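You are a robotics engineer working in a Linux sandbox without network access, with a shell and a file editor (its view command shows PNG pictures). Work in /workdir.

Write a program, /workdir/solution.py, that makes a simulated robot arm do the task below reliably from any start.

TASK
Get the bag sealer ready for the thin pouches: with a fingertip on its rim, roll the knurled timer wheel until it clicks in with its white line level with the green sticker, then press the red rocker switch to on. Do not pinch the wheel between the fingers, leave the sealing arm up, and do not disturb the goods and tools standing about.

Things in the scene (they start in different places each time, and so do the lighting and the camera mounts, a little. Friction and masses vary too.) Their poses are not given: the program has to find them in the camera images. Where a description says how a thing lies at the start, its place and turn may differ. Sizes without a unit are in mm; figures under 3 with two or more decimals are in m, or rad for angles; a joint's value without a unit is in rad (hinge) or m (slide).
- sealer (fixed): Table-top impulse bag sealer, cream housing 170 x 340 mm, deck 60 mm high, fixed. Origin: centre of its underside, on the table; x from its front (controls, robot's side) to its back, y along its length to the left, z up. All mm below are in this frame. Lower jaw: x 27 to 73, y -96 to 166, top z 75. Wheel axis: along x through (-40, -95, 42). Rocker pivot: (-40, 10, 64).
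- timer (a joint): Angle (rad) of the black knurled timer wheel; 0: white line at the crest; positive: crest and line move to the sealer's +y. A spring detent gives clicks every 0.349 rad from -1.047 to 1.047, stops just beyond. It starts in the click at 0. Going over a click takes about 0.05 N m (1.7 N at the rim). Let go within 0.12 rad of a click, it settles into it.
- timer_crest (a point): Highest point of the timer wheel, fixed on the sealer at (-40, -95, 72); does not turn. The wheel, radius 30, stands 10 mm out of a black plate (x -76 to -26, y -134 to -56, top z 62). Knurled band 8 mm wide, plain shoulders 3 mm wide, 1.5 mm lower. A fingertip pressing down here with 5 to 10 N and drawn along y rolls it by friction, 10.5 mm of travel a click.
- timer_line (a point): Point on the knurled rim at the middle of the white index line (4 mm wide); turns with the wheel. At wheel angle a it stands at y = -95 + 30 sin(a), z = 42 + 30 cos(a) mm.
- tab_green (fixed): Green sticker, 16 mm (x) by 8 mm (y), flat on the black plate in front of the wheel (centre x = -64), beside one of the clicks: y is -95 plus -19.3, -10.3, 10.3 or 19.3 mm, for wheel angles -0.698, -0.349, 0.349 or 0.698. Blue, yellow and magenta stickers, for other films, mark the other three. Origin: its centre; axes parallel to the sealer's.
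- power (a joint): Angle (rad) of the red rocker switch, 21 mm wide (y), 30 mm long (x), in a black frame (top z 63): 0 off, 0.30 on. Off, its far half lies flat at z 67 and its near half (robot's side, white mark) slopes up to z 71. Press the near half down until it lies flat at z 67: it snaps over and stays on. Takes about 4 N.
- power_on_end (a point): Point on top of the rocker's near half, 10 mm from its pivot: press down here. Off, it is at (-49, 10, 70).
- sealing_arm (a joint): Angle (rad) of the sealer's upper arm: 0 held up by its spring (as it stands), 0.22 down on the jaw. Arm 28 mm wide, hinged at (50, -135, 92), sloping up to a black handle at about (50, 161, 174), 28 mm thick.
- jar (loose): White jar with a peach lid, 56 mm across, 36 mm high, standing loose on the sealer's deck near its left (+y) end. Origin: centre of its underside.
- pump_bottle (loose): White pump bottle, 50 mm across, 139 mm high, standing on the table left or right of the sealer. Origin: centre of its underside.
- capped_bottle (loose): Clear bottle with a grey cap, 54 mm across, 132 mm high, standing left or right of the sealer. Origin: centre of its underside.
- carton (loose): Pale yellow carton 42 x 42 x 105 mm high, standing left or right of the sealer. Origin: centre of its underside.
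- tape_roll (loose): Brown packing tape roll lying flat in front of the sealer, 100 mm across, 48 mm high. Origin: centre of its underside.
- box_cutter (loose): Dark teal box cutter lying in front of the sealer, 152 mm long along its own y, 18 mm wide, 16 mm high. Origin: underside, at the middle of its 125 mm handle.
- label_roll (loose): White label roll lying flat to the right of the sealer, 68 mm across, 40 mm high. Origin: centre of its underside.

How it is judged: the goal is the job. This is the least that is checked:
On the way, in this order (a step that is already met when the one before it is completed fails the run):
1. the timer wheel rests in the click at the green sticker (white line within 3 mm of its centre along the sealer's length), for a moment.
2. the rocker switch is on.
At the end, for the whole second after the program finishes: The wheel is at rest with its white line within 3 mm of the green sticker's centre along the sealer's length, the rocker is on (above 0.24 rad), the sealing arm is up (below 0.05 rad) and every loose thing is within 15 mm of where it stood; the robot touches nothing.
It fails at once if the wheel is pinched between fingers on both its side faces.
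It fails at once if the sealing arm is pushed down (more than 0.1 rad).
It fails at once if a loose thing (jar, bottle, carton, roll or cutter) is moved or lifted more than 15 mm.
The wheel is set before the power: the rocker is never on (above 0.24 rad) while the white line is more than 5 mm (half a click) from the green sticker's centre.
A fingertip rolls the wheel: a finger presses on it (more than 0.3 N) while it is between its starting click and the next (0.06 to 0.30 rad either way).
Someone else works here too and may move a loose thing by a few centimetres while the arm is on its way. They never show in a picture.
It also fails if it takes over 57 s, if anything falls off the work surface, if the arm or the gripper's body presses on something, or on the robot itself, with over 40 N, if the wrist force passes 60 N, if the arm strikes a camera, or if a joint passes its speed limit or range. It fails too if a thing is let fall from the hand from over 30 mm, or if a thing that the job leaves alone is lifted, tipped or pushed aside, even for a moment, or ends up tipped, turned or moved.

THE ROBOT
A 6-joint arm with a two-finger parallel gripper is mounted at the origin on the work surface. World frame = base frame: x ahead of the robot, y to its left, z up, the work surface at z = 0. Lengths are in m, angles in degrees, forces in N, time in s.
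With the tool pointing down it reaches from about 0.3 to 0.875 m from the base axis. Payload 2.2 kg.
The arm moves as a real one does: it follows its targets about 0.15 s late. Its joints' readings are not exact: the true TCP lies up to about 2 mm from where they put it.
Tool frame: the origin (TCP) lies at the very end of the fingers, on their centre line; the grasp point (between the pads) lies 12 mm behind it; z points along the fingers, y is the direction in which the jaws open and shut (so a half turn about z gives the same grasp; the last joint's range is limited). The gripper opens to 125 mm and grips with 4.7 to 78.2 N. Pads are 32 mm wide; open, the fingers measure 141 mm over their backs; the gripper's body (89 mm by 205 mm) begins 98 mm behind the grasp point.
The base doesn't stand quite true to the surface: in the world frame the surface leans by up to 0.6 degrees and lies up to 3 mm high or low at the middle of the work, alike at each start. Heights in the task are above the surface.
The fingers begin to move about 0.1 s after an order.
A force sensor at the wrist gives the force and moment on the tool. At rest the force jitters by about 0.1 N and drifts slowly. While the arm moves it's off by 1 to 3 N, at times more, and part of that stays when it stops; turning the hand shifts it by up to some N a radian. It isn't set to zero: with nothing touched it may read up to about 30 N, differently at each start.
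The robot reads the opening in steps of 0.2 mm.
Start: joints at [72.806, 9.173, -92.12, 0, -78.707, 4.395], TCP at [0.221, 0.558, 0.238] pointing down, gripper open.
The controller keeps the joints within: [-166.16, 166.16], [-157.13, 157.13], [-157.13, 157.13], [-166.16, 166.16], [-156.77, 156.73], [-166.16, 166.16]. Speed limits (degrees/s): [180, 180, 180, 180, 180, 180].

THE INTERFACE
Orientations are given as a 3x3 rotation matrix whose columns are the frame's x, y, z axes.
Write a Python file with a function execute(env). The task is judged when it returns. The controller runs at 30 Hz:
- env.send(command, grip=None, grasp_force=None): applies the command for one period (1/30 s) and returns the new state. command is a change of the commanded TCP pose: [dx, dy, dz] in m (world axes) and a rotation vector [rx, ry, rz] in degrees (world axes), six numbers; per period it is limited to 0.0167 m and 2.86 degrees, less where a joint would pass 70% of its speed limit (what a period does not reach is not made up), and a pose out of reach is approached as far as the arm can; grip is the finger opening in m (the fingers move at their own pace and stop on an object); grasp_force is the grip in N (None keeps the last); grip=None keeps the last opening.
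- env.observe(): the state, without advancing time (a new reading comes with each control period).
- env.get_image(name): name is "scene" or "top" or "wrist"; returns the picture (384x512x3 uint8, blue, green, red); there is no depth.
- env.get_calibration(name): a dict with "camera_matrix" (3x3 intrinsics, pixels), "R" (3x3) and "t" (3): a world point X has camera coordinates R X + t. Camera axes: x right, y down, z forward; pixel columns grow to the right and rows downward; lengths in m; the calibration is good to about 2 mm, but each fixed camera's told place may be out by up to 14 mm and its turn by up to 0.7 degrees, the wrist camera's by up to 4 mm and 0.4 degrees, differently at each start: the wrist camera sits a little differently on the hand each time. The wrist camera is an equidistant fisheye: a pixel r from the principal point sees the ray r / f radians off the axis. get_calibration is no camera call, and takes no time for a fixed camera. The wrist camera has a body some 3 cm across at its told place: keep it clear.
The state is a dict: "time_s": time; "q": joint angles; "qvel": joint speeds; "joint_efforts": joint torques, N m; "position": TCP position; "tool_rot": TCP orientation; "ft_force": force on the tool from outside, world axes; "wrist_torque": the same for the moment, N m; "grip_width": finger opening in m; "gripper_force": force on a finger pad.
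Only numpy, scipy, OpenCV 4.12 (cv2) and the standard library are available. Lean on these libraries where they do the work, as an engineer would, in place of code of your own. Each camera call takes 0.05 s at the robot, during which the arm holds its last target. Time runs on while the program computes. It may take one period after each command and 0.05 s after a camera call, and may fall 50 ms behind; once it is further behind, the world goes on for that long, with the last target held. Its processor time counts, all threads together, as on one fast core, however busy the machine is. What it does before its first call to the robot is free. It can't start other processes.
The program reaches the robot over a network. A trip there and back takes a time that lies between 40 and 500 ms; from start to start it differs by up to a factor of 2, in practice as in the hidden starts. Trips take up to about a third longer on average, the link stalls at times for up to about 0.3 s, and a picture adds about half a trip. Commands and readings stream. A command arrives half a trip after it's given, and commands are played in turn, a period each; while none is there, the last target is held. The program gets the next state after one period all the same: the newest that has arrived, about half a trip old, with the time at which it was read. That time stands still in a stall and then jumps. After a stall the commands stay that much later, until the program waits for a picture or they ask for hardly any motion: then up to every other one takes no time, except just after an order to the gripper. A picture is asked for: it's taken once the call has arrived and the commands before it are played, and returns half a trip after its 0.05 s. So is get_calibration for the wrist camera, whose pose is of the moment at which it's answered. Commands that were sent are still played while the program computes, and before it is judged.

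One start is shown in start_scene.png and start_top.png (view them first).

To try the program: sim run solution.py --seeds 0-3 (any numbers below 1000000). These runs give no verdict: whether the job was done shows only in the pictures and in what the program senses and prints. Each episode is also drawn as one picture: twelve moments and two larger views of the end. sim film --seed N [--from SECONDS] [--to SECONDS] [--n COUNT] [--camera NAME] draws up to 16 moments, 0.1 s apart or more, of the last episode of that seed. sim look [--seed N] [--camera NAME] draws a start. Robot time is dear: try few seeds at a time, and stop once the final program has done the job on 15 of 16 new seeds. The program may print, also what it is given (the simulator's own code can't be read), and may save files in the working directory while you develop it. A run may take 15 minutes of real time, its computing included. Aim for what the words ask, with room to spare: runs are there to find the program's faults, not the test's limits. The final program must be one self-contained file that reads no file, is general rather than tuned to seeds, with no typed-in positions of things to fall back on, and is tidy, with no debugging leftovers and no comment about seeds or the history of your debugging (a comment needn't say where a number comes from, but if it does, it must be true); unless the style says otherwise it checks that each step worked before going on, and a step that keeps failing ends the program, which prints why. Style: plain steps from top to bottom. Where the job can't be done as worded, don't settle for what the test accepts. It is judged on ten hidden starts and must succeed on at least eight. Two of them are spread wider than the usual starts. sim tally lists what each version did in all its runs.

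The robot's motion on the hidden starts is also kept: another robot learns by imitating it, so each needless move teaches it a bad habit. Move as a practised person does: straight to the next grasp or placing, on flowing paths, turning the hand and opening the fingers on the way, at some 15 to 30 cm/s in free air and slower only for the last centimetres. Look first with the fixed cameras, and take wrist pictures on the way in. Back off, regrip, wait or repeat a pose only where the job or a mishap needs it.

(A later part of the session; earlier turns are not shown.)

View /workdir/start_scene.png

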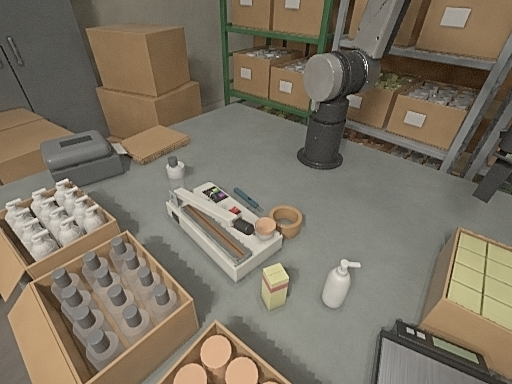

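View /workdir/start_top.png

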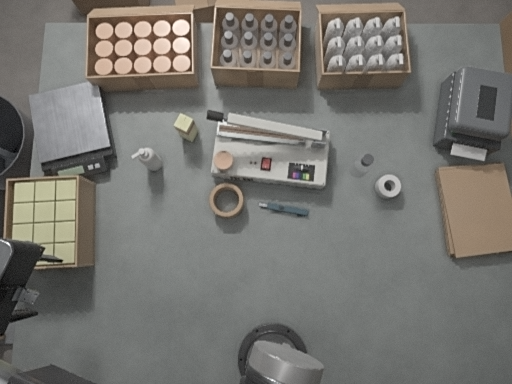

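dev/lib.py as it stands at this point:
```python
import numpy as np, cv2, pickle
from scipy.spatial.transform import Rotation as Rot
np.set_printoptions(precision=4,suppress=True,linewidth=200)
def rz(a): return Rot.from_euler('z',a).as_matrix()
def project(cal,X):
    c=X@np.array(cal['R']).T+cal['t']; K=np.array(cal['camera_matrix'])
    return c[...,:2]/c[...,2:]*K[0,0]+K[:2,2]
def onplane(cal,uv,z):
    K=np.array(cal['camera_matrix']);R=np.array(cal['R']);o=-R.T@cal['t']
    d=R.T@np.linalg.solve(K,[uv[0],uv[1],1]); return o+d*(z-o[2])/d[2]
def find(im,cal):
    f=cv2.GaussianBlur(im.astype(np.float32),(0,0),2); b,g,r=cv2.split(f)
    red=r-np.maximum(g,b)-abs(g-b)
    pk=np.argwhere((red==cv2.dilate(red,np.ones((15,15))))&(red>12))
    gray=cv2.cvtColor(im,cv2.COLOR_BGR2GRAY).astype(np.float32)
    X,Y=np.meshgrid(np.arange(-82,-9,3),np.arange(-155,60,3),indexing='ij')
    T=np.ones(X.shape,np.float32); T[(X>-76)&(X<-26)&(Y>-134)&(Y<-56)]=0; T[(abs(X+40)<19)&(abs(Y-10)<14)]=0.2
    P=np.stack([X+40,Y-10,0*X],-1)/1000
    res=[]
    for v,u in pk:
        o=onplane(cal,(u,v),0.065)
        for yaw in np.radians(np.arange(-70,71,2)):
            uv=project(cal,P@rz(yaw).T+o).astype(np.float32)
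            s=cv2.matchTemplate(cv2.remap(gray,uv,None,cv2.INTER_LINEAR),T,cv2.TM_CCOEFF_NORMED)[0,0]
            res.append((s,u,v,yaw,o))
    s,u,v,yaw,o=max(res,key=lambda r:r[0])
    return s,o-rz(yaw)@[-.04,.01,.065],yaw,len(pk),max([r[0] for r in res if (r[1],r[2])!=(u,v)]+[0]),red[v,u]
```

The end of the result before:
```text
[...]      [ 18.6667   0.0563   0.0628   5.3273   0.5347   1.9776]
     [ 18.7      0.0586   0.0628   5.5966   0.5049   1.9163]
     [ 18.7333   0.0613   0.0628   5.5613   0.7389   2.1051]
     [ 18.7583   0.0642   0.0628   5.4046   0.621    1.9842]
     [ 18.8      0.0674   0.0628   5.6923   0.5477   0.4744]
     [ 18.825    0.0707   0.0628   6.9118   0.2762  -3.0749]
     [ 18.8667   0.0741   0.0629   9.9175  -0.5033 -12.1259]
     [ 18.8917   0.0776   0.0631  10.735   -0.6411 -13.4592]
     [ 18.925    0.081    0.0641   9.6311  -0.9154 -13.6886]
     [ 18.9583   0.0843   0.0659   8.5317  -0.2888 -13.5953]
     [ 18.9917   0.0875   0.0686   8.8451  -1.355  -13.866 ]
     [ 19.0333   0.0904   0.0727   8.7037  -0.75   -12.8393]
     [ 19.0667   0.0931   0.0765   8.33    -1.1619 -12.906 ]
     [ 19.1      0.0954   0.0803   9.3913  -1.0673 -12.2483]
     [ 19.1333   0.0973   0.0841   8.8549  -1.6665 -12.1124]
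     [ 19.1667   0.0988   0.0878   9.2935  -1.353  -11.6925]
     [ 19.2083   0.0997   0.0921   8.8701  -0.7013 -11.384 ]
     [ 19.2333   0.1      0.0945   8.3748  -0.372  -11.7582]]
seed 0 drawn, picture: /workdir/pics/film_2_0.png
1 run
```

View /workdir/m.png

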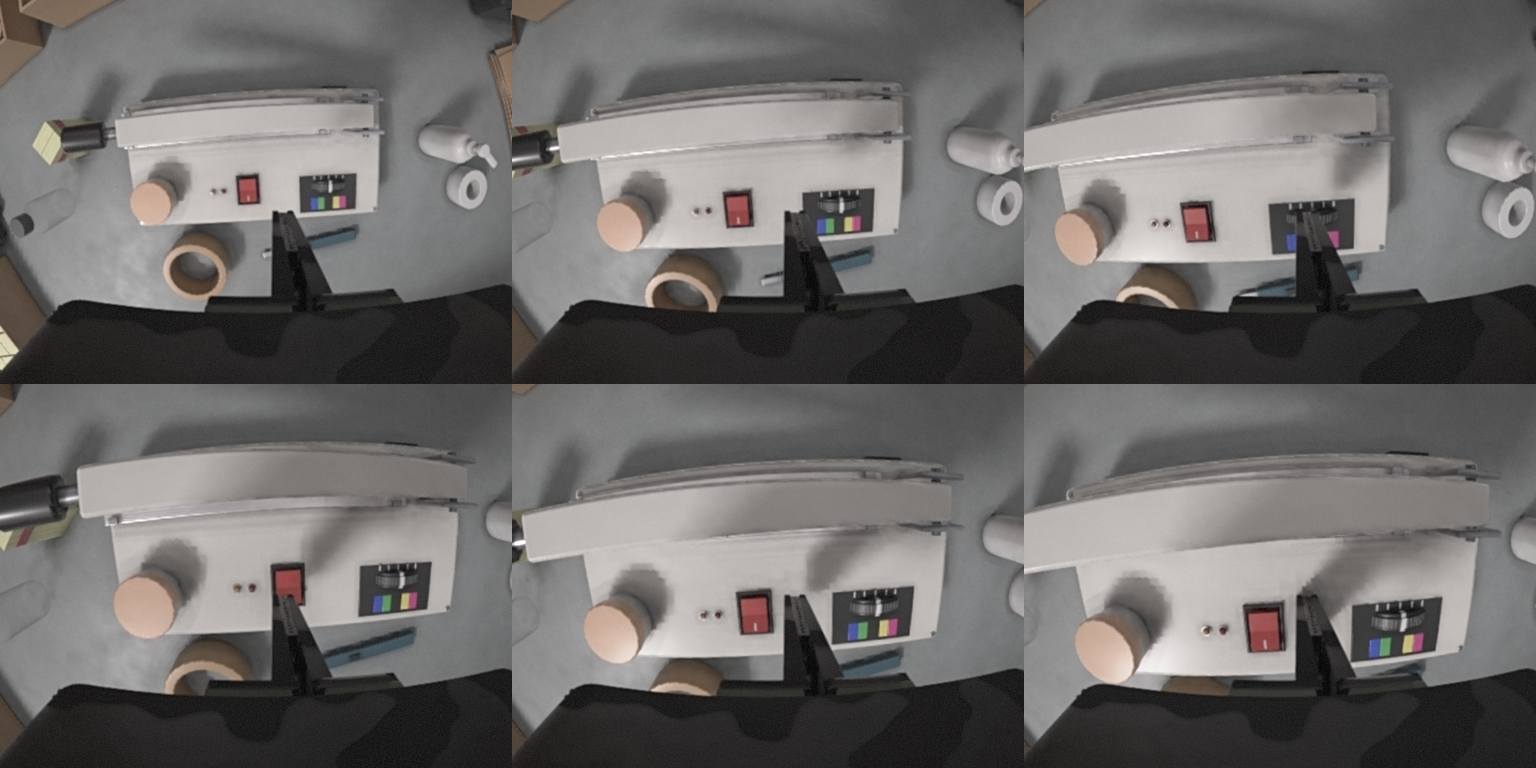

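```bash
cd /workdir; cat > dev/a1.py <<'E'
from lib import *
import glob
o,yaw,pics,log=pickle.load(open(glob.glob('dev/p1_*.pkl')[0],'rb'))
log=np.array(log); print(log[:14]); print(log[85:102])
def fproj(cal,X):
    c=X@np.array(cal['R']).T+cal['t']; K=np.array(cal['camera_matrix'])
    r=np.linalg.norm(c[...,:2],axis=-1,keepdims=True)
    return c[...,:2]/r*np.arctan2(r,c[...,2:])*K[0,0]+K[:2,2]
outs=[];tips=[]
for im,c,s in pics:
    R=s['tool_rot'];print(R.T@(-c['R'].T@c['t']-s['position']), (R.T@c['R'].T).ravel())
    X,Y=np.meshgrid(np.arange(0,-100,-.25),np.arange(70,-160,-.25),indexing='ij')
    P=np.stack([X,Y,0*X+64],-1)/1000@rz(yaw).T+o
    outs.append(cv2.remap(im,fproj(c,P).astype(np.float32),None,cv2.INTER_CUBIC))
    t=cv2.resize(im[190:270,250:330],None,fx=8,fy=8,interpolation=cv2.INTER_CUBIC)
    t=(255*(t/255)**.6).astype(np.uint8)
    for x in(-.016,0,.016):
        for y in (-.006,0,.006):
            uv=(fproj(c,s['position']+R@[x,y,0])-[250,190]+.5)*8
            cv2.circle(t,tuple(int(a) for a in uv),2,(0,0,255),-1)
    tips.append(t)
cv2.imwrite('m.png',np.vstack([np.hstack(outs[i:i+2]) for i in (0,2,4)]))
cv2.imwrite('z.png',np.hstack([tips[0],tips[4],tips[5]]))
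E
python3 dev/a1.py
```

View /workdir/m.png

View /workdir/z.png

```text
[[  0.1917   0.2183   0.5527   0.2294   0.2182   0.5528   0.2293   3.7313   7.5254 -12.2327]
 [  0.225    0.2186   0.552    0.2294   0.2182   0.5527   0.2291   3.7625   7.222  -12.9349]
 [  0.2583   0.219    0.5509   0.2293   0.2182   0.5526   0.2289   3.689    7.1104 -13.1122]
 [  0.2667   0.2197   0.5494   0.2293   0.2182   0.5526   0.2289   3.7128   6.8224 -13.1459]
 [  0.2667   0.2205   0.5475   0.2293   0.2182   0.5526   0.2289   3.7128   6.8224 -13.1459]
 [  0.35     0.2215   0.5451   0.2292   0.2183   0.5528   0.2293   3.7821   7.5602 -12.1594]
 [  0.4      0.2226   0.5424   0.2292   0.2182   0.5527   0.2292   3.6437   7.3005 -12.6091]
 [  0.425    0.2239   0.5393   0.2292   0.2182   0.5526   0.2292   3.5147   6.887  -12.9876]
 [  0.4583   0.2254   0.5359   0.2291   0.2182   0.5526   0.2296   3.5763   6.807  -13.3451]
 [  0.4833   0.227    0.532    0.229    0.2183   0.5527   0.2302   3.6052   7.1363 -13.4627]
 [  0.525    0.2288   0.5279   0.229    0.219    0.5529   0.2319   3.1993   7.7035 -14.0274]
 [  0.55     0.2307   0.5233   0.2289   0.2197   0.5528   0.2332   3.3442   8.1472 -13.4335]
 [  0.6      0.2328   0.5185   0.2288   0.2215   0.5515   0.2354   3.1435   7.8203 -11.9429]
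 [  0.6167   0.235    0.5133   0.2288   0.2221   0.5508   0.2359   3.2814   8.2253 -12.1731]]
[[  3.025    0.4741  -0.0517   0.2201   0.4615  -0.0162   0.23     9.4657  -1.8773 -10.6126]
 [  3.0583   0.4747  -0.0532   0.22     0.4635  -0.021    0.2299   9.9237  -0.6255 -11.1977]
 [  3.0917   0.4752  -0.0543   0.22     0.4654  -0.0255   0.2298   9.9357   0.8555 -11.9844]
 [  3.125    0.4755  -0.055    0.22     0.4671  -0.0296   0.2297   9.5217  -0.6492 -12.6903]
 [  3.1583   0.4756  -0.0552   0.22     0.4689  -0.0334   0.2297   9.0302  -1.0764 -13.1297]
 [  3.1917   0.4756  -0.0552   0.22     0.4706  -0.0367   0.2296   9.5844  -1.7217 -11.9485]
 [  3.2083   0.4756  -0.0552   0.22     0.4714  -0.0382   0.2296   9.3162  -1.7402 -12.4235]
 [  3.2417   0.4756  -0.0552   0.22     0.4728  -0.041    0.2295  10.0987  -1.5185 -12.0663]
 [  3.2917   0.4756  -0.0552   0.22     0.4746  -0.0444   0.2294   9.891   -1.2972 -12.6431]
 [  3.325    0.4756  -0.0552   0.22     0.4755  -0.0462   0.2293  10.3986  -2.0126 -12.6389]
 [  3.3583   0.4756  -0.0552   0.22     0.4762  -0.0476   0.2292   9.6217  -1.9032 -12.8101]
 [  3.3917   0.4756  -0.0552   0.22     0.4767  -0.0485   0.2291   9.4095  -1.4423 -12.2139]
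 [  3.4333   0.4756  -0.0552   0.22     0.4771  -0.0492   0.2291   9.4493  -1.0163 -12.2207]
 [  3.4667   0.4756  -0.0552   0.22     0.4773  -0.0495   0.2291   9.2632  -0.7806 -12.5471]
 [  3.4917   0.4756  -0.0552   0.22     0.4774  -0.0496   0.2291   9.3754  -0.5867 -12.4733]
 [  3.8583   0.4755  -0.0553   0.2197   0.478   -0.05     0.2292   9.2998  -0.7752 -12.3735]
 [  3.8917   0.4755  -0.0555   0.219    0.4781  -0.05     0.2292   9.3121  -0.6188 -12.5924]]
[ 0.0832 -0.0163 -0.2039] [-0.0007 -0.9658 -0.2593  1.     -0.0006 -0.0003  0.0001 -0.2593  0.9658]
[ 0.0832 -0.0163 -0.2039] [-0.0007 -0.9658 -0.2593  1.     -0.0007 -0.0003  0.0001 -0.2593  0.9658]
[ 0.0832 -0.0162 -0.2039] [-0.0008 -0.9658 -0.2593  1.     -0.0007 -0.0003  0.0001 -0.2593  0.9658]
[ 0.0832 -0.0162 -0.2039] [-0.0008 -0.9658 -0.2593  1.     -0.0007 -0.0003  0.0001 -0.2593  0.9658]
[ 0.0832 -0.0163 -0.2039] [-0.0007 -0.9658 -0.2593  1.     -0.0007 -0.0003  0.0001 -0.2593  0.9658]
[ 0.0832 -0.0163 -0.2039] [-0.0008 -0.9658 -0.2593  1.     -0.0007 -0.0004  0.0002 -0.2593  0.9658]
```

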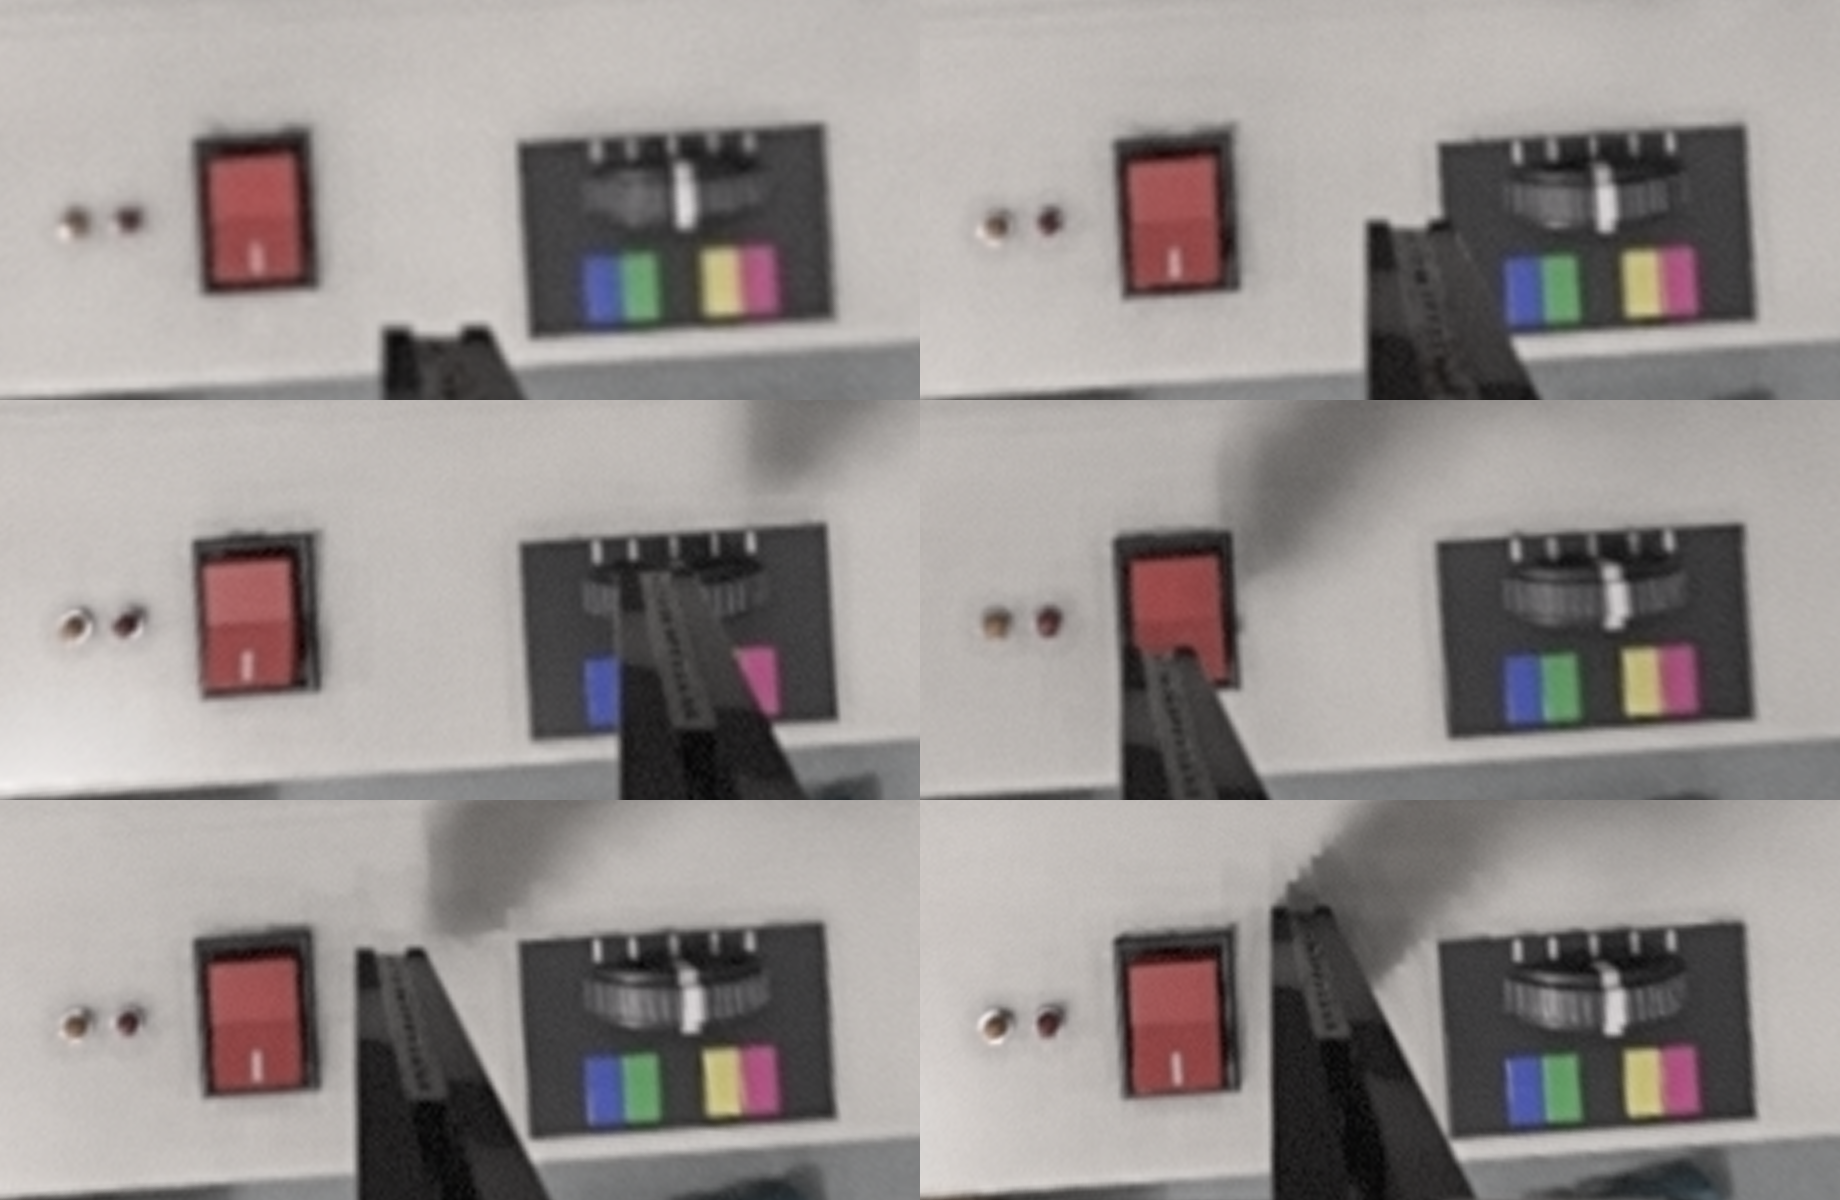

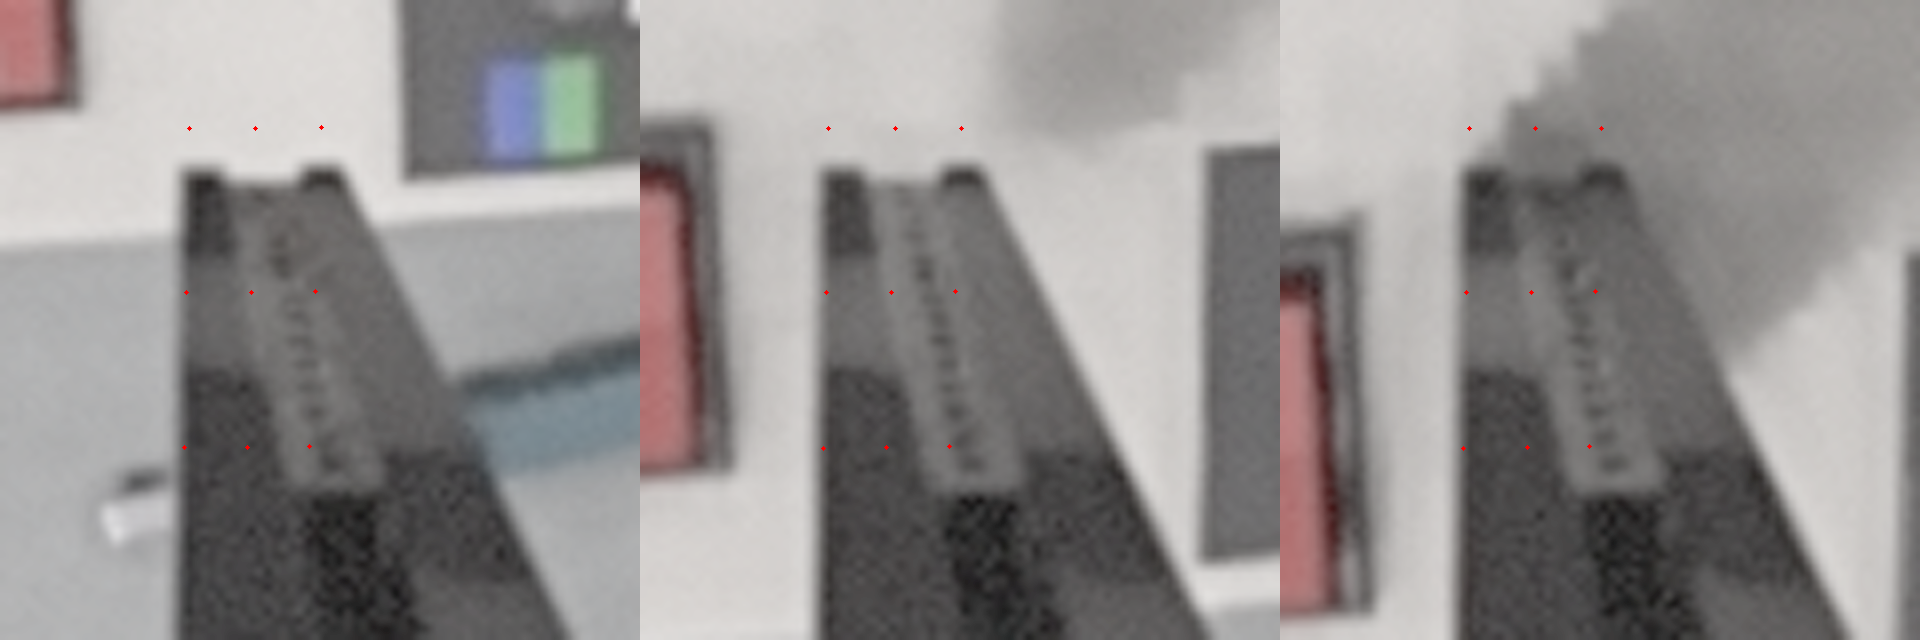

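```bash
cd /workdir; cat > solution.py <<'E'
"""Set the bag sealer's timer wheel to the green sticker, then switch the sealer on.

The shut fingers serve as one fingertip. The hand points down with the wrist
camera on the sealer's far side, from where it sees the controls beside the fingers.
"""
import cv2
import numpy as np
from scipy.optimize import least_squares
from scipy.spatial.transform import Rotation

MM = 1e-3
PERIOD = 1 / 30
UP = np.array([0.0, 0.0, 1.0])

# The sealer, in mm in its own frame.
WHEEL_AXIS = np.array([-40.0, -95.0, 42.0])
WHEEL_RADIUS = 30.0
CREST = WHEEL_AXIS + WHEEL_RADIUS * UP
CLICK = 0.349                                  # rad
STICKER_CLICKS = (-2, -1, 1, 2)
STICKERS = np.array([[-64.0, -95.0 + dy, 62.0] for dy in (-19.3, -10.3, 10.3, 19.3)])
STICKER_HUES = {"green": 142, "yellow": 102, "blue": -68, "magenta": -12}   # degrees, Lab
ROCKER_FACE = np.array([-39.7, 10.0, 68.0])    # middle of the red face, switched off
ROCKER_ON_HEIGHT = 67.0

# The shut fingertip, in mm in the tool frame.
TIP_FRONT = 14.0                               # its edge on the camera's side
TIP_HALF_THICKNESS = 7.3
TIP_TAPER = 0.043                              # growth of that half thickness per mm of height

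# Places for the TCP, in mm in the sealer's frame.
LOOK = np.array([-55.0, -24.0, 135.0])         # the tip is seen against the bare deck
PRESS = np.array([-47.5 - TIP_FRONT, 10.0, 71.5])   # the tip covers only the near half

TRAVEL_SPEED = 0.28                            # m/s
ROLL_FORCE = 7.5                               # N
PRESS_FORCE = 7.0                              # N, well over what the rocker takes
TRIES = 3


class Failed(Exception):
    """A step did not work; the message says why."""


class Sealer:
    """The sealer's pose in the world."""

    def __init__(self, origin, yaw):
        self.origin, self.yaw = np.array(origin, float), yaw
        self.axes = Rotation.from_euler("z", yaw).as_matrix()

    def world(self, points_mm):
        return self.origin + np.asarray(points_mm) * MM @ self.axes.T

    def hand(self):
        """Tool pointing down, its x along the sealer's x."""
        return Rotation.from_matrix(self.axes @ np.diag([1.0, -1.0, -1.0]))


# ---------------------------------------------------------------- seeing

class View:
    """One picture with its calibration."""

    def __init__(self, env, name):
        self.image = env.get_image(name)
        calibration = env.get_calibration(name)
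        self.K, self.R, self.t = (np.array(calibration[k]) for k in ("camera_matrix", "R", "t"))
        self.centre = -self.R.T @ self.t
        self.fisheye = name == "wrist"

    def project(self, points):
        p = points @ self.R.T + self.t
        side = np.linalg.norm(p[..., :2], axis=-1, keepdims=True) + 1e-12
        radius = np.arctan2(side, p[..., 2:]) if self.fisheye else side / p[..., 2:]
        return p[..., :2] / side * radius * np.diag(self.K)[:2] + self.K[:2, 2]

    def sample(self, points):
        """The picture's colours at a 2D array of world points."""
        return cv2.remap(self.image, self.project(points).astype(np.float32), None, cv2.INTER_LINEAR)


def grid(xs, ys, z):
    x, y = np.meshgrid(xs, ys, indexing="ij")
    return np.stack([x, y, np.full(x.shape, z)], axis=-1)


def grey(image):
    return cv2.cvtColor(image, cv2.COLOR_BGR2GRAY).astype(np.float32)


def redness(image):
    b, g, r = cv2.split(image.astype(np.float32))
    return r - np.maximum(g, b) - abs(g - b)


def find_sealer(top):
    """Rough pose: the red spot and turn at which the picture best matches the control panel."""
    panel = grid(np.arange(-82, -9, 3.0), np.arange(-155, 60, 3.0), 63.0)
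    x, y = panel[..., 0], panel[..., 1]
    pattern = np.ones(x.shape, np.float32)
    pattern[(abs(x + 51) < 25) & (abs(y + 95) < 39)] = 0.0
    pattern[(abs(x + 40) < 19) & (abs(y - 10) < 14)] = 0.2

    red = cv2.GaussianBlur(redness(top.image), (0, 0), 2)
    spots = np.argwhere((red == cv2.dilate(red, np.ones((15, 15)))) & (red > max(12, 0.5 * red.max())))
    best_score, best = 0.6, None
    for row, column in spots:
        ray = top.R.T @ np.linalg.solve(top.K, [column, row, 1.0])
        rocker = top.centre + ray * (ROCKER_FACE[2] * MM - top.centre[2]) / ray[2]
        for yaw in np.radians(np.arange(-80, 81, 2)):
            sealer = Sealer(rocker - Sealer(np.zeros(3), yaw).world(ROCKER_FACE), yaw)
            score = cv2.matchTemplate(grey(top.sample(sealer.world(panel))), pattern, cv2.TM_CCOEFF_NORMED).item()
            if score > best_score:
                best_score, best = score, sealer
    return best


def patch_centre(strength, points, area_mm2):
    """Centre of the strongest patch in a 0.5 mm map; None if it is faint or of the wrong size."""
    strength = cv2.GaussianBlur(strength, (0, 0), 1)
    _, level, _, (column, row) = cv2.minMaxLoc(cv2.blur(strength, (11, 11)))
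    _, labels = cv2.connectedComponents((strength > 0.5 * level).astype(np.uint8))
    patch = labels == labels[row, column]
    if level < 8 or not 0.6 < patch.sum() * 0.25 / area_mm2 < 1.5:
        return None
    return points[patch].mean(axis=0)


def find_stickers(view, sealer):
    """The stickers' colours and centres (mm, in the given frame), in order along y; or None."""
    points = grid(np.arange(-105, -22, 0.5), np.arange(-160, -30, 0.5), STICKERS[0, 2])
    lab = cv2.cvtColor(view.sample(sealer.world(points)).astype(np.float32) / 255, cv2.COLOR_BGR2Lab)
    chroma = lab[..., 1] + 1j * lab[..., 2]
    centres = {}
    for colour, hue in STICKER_HUES.items():
        turned = chroma * np.exp(-1j * np.radians(hue))
        strength = np.where(abs(np.angle(turned)) < np.radians(21), turned.real, 0)
        centres[colour] = patch_centre(strength.astype(np.float32), points, 16 * 8)
        if centres[colour] is None:
            return None
    colours = sorted(centres, key=lambda colour: centres[colour][1])
    return colours, np.array([centres[colour] for colour in colours])


def find_rocker(view, sealer):
    points = grid(np.arange(-90, 10, 0.5), np.arange(-40, 60, 0.5), ROCKER_FACE[2])
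    return patch_centre(redness(view.sample(sealer.world(points))), points, 30 * 21)


def read_panel(view, rough):
    """The sealer's pose as the wrist camera sees it, and the green sticker's click; or None."""
    stickers, rocker = find_stickers(view, rough), find_rocker(view, rough)
    if stickers is None or rocker is None:
        return None
    colours, centres = stickers
    seen = view.project(rough.world(np.vstack([centres, rocker])))
    model = np.vstack([STICKERS, ROCKER_FACE])
    fit = least_squares(lambda p: (view.project(Sealer(p[:3], p[3]).world(model)) - seen).ravel(),
                        [*rough.origin, rough.yaw])
    if abs(fit.fun).max() > 2.0 or abs(fit.x[2]) > 15 * MM:
        return None
    return Sealer(fit.x[:3], fit.x[3]), STICKER_CLICKS[colours.index("green")]


def camera_error(view, state):
    """How far from its place the wrist camera sees the fingertip (world vector); or None.

    Whatever it sees close to the tip is out by the same amount.
    """
    step, reach = 0.25, 8.0
    tcp, axes = np.array(state["position"]), np.array(state["tool_rot"])
    camera = axes.T @ (view.centre - tcp) / MM

    def in_tip_plane(side, height):
        corner = np.array([TIP_FRONT, side * (TIP_HALF_THICKNESS + TIP_TAPER * height), -height])
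        return (camera + (corner - camera) * camera[2] / (camera[2] + height))[:2]

    low, high = np.array([TIP_FRONT - 9, -12]), np.array([TIP_FRONT + 4, 16])
    corners = np.array([in_tip_plane(*c) for c in ((-1, 50), (-1, 0), (1, 0), (1, 50))])
    outline = np.ones(((high - low) / step).astype(int), np.float32)
    cv2.fillConvexPoly(outline, np.rint((corners - low) / step)[:, ::-1].astype(np.int32), 0.0)
    points = grid(*(np.arange(a - reach, b + reach, step) for a, b in zip(low, high)), 0.0)
    picture = grey(view.sample(tcp + points * MM @ axes.T))
    _, score, _, (column, row) = cv2.minMaxLoc(
        cv2.matchTemplate(picture, cv2.GaussianBlur(outline, (0, 0), 2), cv2.TM_CCOEFF_NORMED))
    if score < 0.8:
        return None
    return axes @ [row * step - reach, column * step - reach, 0.0] * MM


def read_wheel(view, sealer):
    """The wheel's angle, from the white line's place against the stickers; or None."""
    stickers = find_stickers(view, sealer)
    if stickers is None:
        return None
    shift = (stickers[1] - STICKERS).mean(axis=0)
    angles = np.arange(-0.84, 0.845, 0.01)
    rim = WHEEL_RADIUS * np.stack([0 * angles, np.sin(angles), np.cos(angles)], axis=-1)
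    band = WHEEL_AXIS + shift + rim + np.outer(np.arange(-3, 4), [1, 0, 0])[:, None]
    brightness = cv2.blur(grey(view.sample(sealer.world(band))).mean(axis=0, keepdims=True), (9, 1))[0]
    peak = brightness.argmax()
    if brightness[peak] < 1.25 * brightness[abs(angles - angles[peak]) > 0.2].max():
        return None
    return angles[peak]


# ---------------------------------------------------------------- moving

class Arm:
    """Streams commands and keeps track of the commanded pose."""

    def __init__(self, env):
        self.env = env
        self.anchor()

    def anchor(self):
        """At rest and touching nothing: take the pose as the target and the force as zero."""
        self.state = self.env.observe()
        self.target = self.position
        self.turn = Rotation.from_matrix(self.state["tool_rot"])
        self.force_zero = self.state["ft_force"][2]

    @property
    def position(self):
        return np.array(self.state["position"])

    @property
    def force(self):
        """Upward force on the fingertip."""
        return self.state["ft_force"][2] - self.force_zero

    def step(self, move, spin=np.zeros(3)):
        self.state = self.env.send([*move, *spin], grip=0.0, grasp_force=40.0)
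        self.target = self.target + move

    def glide(self, *controls, turn=None, speed=TRAVEL_SPEED):
        """Follow the Bezier curve through these control points, easing in and out."""
        u = np.linspace(0, 1, 200)[:, None]
        curve = [self.target, *controls]
        while len(curve) > 1:
            curve = [(1 - u) * a + u * b for a, b in zip(curve, curve[1:])]
        curve = curve[0]
        along = np.r_[0, np.cumsum(np.linalg.norm(np.diff(curve, axis=0), axis=1))]
        ramp = np.clip(np.sqrt(along[-1] / 0.5), 0.2, 0.55)
        duration = max(along[-1] / speed + ramp, 2 * ramp)
        t = np.linspace(0, duration, int(duration / PERIOD) + 2)[1:-1]
        shares = np.sin(np.pi / 2 * np.minimum(np.minimum(t, duration - t) / ramp, 1)) ** 2
        shares /= shares.sum()
        turn = self.turn if turn is None else turn
        spin = (turn * self.turn.inv()).as_rotvec(degrees=True)
        for share, done in zip(shares, np.cumsum(shares)):
            point = np.array([np.interp(done * along[-1], along, axis) for axis in curve.T])
            self.step(point - self.target, spin * share)
        self.turn = turn

    def look(self):
        """A wrist picture, as soon as the arm has caught up with its target."""
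        for _ in range(30):
            self.step(np.zeros(3))
            if np.abs(self.state["qvel"]).max() < 1.5:
                break
        view = View(self.env, "wrist")
        self.anchor()
        return view

    def press_down(self, force, floor, lead):
        """Sink until the fingertip bears this force; False if it reaches the floor height first.

        The target slows as it gets `lead` ahead of the measured height, which
        bounds the force however late the readings come.
        """
        while self.force < force:
            if self.target[2] < floor:
                return False
            slack = lead - (self.position[2] - self.target[2])
            self.step(-UP * np.clip(10 * slack, 1 * MM, 15 * MM) * PERIOD)
        return True

    def draw(self, stroke):
        """Draw the fingertip along, keeping it pressed down; returns the greatest height it rode at."""
        count = int((0.4 + np.linalg.norm(stroke) / 0.025) / PERIOD)
        shares = np.sin(np.linspace(0, np.pi, count + 2)[1:-1]) ** 2
        heights = []
        for share in np.r_[0, 0, 0, shares / shares.sum(), 0, 0, 0]:
            give = np.clip(0.15 * (self.force - ROLL_FORCE), -2, 2) * MM * PERIOD
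            self.step(stroke * share + UP * give)
            heights.append(self.position[2])
        return max(heights)


# ---------------------------------------------------------------- the job

def locate_sealer(env):
    for _ in range(TRIES):
        sealer = find_sealer(View(env, "top"))
        if sealer is not None:
            return sealer
    raise Failed("the top camera does not show the sealer's controls")


def approach_panel(arm, sealer):
    """Fly in over the goods, shutting the fingers, and measure the panel with the wrist camera.

    Returns the sealer's pose and the green sticker's click.
    """
    look = sealer.world(LOOK)
    arm.glide(np.r_[look[:2] + 0.12 * (arm.target - look)[:2], arm.target[2]], look, turn=sealer.hand())
    for attempt in range(1, TRIES + 1):
        view = arm.look()
        panel, error = read_panel(view, sealer), camera_error(view, arm.state)
        if panel is not None:
            sealer, green = panel
            if error is not None:
                return Sealer(sealer.origin - error, sealer.yaw), green
            arm.glide(sealer.world(LOOK), turn=sealer.hand())
        elif attempt < TRIES:
            arm.glide(sealer.world(LOOK + attempt * np.array([-15, 0, 15])))
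    raise Failed("the wrist camera does not show the stickers, the rocker and the fingertip")


def roll_wheel(arm, sealer, angle):
    """Roll the wheel by this angle in one stroke across its crest; returns the crest's felt height."""
    stroke = sealer.axes[:, 1] * angle * WHEEL_RADIUS * MM
    start = sealer.world(CREST) - stroke / 2
    above = start + 7 * MM * UP
    arm.glide(np.r_[above[:2], max(arm.target[2] - 15 * MM, above[2] + 20 * MM)], above, turn=sealer.hand())
    if not arm.press_down(0.5 * ROLL_FORCE, floor=start[2] - 9 * MM, lead=2.0 * MM):
        raise Failed("the fingertip did not meet the timer wheel")
    return arm.draw(stroke)


def set_timer(arm, sealer, green):
    """Roll the wheel to the green click and check it from above the rocker.

    Returns the sealer's pose with its height corrected by touch.
    """
    angle = 0.0
    for _ in range(TRIES):
        clicks = np.clip(green - round(angle / CLICK), -2, 2)
        crest_height = roll_wheel(arm, sealer, clicks * CLICK)
        felt = Sealer([*sealer.origin[:2], crest_height - CREST[2] * MM], sealer.yaw)
        hover = felt.world(PRESS + 12 * UP)
        arm.glide(arm.target + 35 * MM * UP, hover + 15 * MM * UP, hover)
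        angle = read_wheel(arm.look(), sealer)
        if angle is None:
            raise Failed("the white line cannot be seen, so the power stays off")
        print(f"timer at {angle:+.2f} rad, green sticker at {green * CLICK:+.2f} rad")
        if abs(angle - green * CLICK) < 0.1:
            return felt
    raise Failed("the timer wheel will not stay at the green sticker, so the power stays off")


def switch_on(arm, sealer):
    """Press the rocker's near half until it is felt to lie flat on its stop."""
    press = sealer.world(PRESS)
    flat = sealer.origin[2] + ROCKER_ON_HEIGHT * MM
    for attempt in range(TRIES):
        arm.glide(press + 2 * MM * UP)
        stopped = arm.press_down(PRESS_FORCE + 3 * attempt, floor=flat - 5 * MM, lead=2.5 * MM)
        off_flat = arm.position[2] - flat
        print(f"rocker press ended {off_flat / MM:+.1f} mm from flat")
        if stopped and abs(off_flat) < 1.6 * MM:
            return
        arm.glide(press + 8 * MM * UP)
        # Held high, the tip reaches onto the far half; sunk low, it has missed the near one.
        press = press - np.sign(off_flat) * 4 * MM * sealer.axes[:, 0]
    raise Failed("the rocker does not go down flat")


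def execute(env):
    arm = Arm(env)
    try:
        sealer = locate_sealer(env)
    except Failed as reason:
        print("Stopped:", reason)
        return
    try:
        sealer, green = approach_panel(arm, sealer)
        sealer = set_timer(arm, sealer, green)
        switch_on(arm, sealer)
        print("The timer is set and the sealer is on.")
    except Failed as reason:
        print("Stopped:", reason)
    arm.glide(arm.target + 40 * MM * UP)
E
cat > dev/off.py <<'E'
import sys,pickle,glob;sys.path.insert(0,'.')
from solution import *
np.set_printoptions(precision=4,suppress=True,linewidth=200)
class E:
    def __init__(s,im,c): s.im,s.c=im,c
    def get_image(s,n): return s.im
    def get_calibration(s,n): return s.c
if __name__=='__main__':
    import time
    o,yaw,pics,log=pickle.load(open(glob.glob('dev/p1_*.pkl')[0],'rb'))
    for im,c,s in pics:
        t=time.time();v=View(E(im,c),'wrist'); r=Sealer(o,yaw)
        p=read_panel(v,r); e=camera_error(v,s)
        print(find_stickers(v,r),find_rocker(v,r))
        print(p and (p[0].origin,np.degrees(p[0].yaw),p[1],read_wheel(v,p[0])), None if e is None else s['tool_rot'].T@e*1000,time.time()-t)
        if p: print([round(np.degrees(np.arctan2(l[2],l[1]))) for l in cv2.cvtColor(v.sample(p[0].world(STICKERS[None])).astype(np.float32)/255,cv2.COLOR_BGR2Lab)[0]])
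E
python3 dev/off.py
```

```text
(['magenta', 'yellow', 'green', 'blue'], array([[ -70.5935, -121.2439,   62.    ],
       [ -71.3176, -109.3979,   62.    ],
       [ -72.3097,  -91.832 ,   62.    ],
       [ -73.0862,  -80.1183,   62.    ]])) [-53.3174   6.1795  68.    ]
(array([ 0.5112, -0.0379,  0.0026]), np.float64(-16.781612741798416), 1, np.float64(0.010000000000000786)) [-2.5  0.5  0. ] 0.17363643646240234
[-9, 97, 146, -68]
(['magenta', 'yellow', 'green', 'blue'], array([[ -71.0236, -121.0627,   62.    ],
       [ -71.7523, -110.1107,   62.    ],
       [ -73.0673,  -91.6004,   62.    ],
       [ -73.6592,  -80.5599,   62.    ]])) [-53.8916   6.1842  68.    ]
(array([ 0.5107, -0.0379,  0.0025]), np.float64(-16.725797811381785), 1, np.float64(7.771561172376096e-16)) None 0.04211616516113281
[-11, 100, 143, -67]
None [-54.2116   6.4223  68.    ]
None None 0.024866819381713867
(['magenta', 'yellow', 'green', 'blue'], array([[ -70.5785, -121.5912,   62.    ],
       [ -71.3184, -110.5335,   62.    ],
       [ -72.4951,  -92.0224,   62.    ],
       [ -73.0817,  -81.0418,   62.    ]])) [-50.5067   5.7248  68.    ]
(array([ 0.5134, -0.0398,  0.0033]), np.float64(-18.133992135860687), 1, np.float64(0.020000000000000795)) None 0.04058504104614258
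[-10, 100, 143, -67]
(['magenta', 'yellow', 'green', 'blue'], array([[ -70.9597, -121.5349,   62.    ],
       [ -71.6019, -110.6381,   62.    ],
       [ -72.8538,  -91.8811,   62.    ],
       [ -73.4374,  -81.0759,   62.    ]])) [-54.0953   6.0958  68.    ]
(array([ 0.5108, -0.0378,  0.0026]), np.float64(-16.545398332191922), 1, np.float64(7.771561172376096e-16)) [-2.25  0.75 -0.  ] 0.04150891304016113
[-11, 100, 143, -67]
(['magenta', 'yellow', 'green', 'blue'], array([[ -71.1266, -121.6436,   62.    ],
       [ -71.7873, -111.0299,   62.    ],
       [ -73.073 ,  -91.9912,   62.    ],
       [ -73.8191,  -81.4184,   62.    ]])) [-54.1952   6.0637  68.    ]
(array([ 0.5108, -0.0379,  0.0026]), np.float64(-16.58126126702735), 1, np.float64(7.771561172376096e-16)) None 0.0409235954284668
[-11, 100, 143, -67]
```

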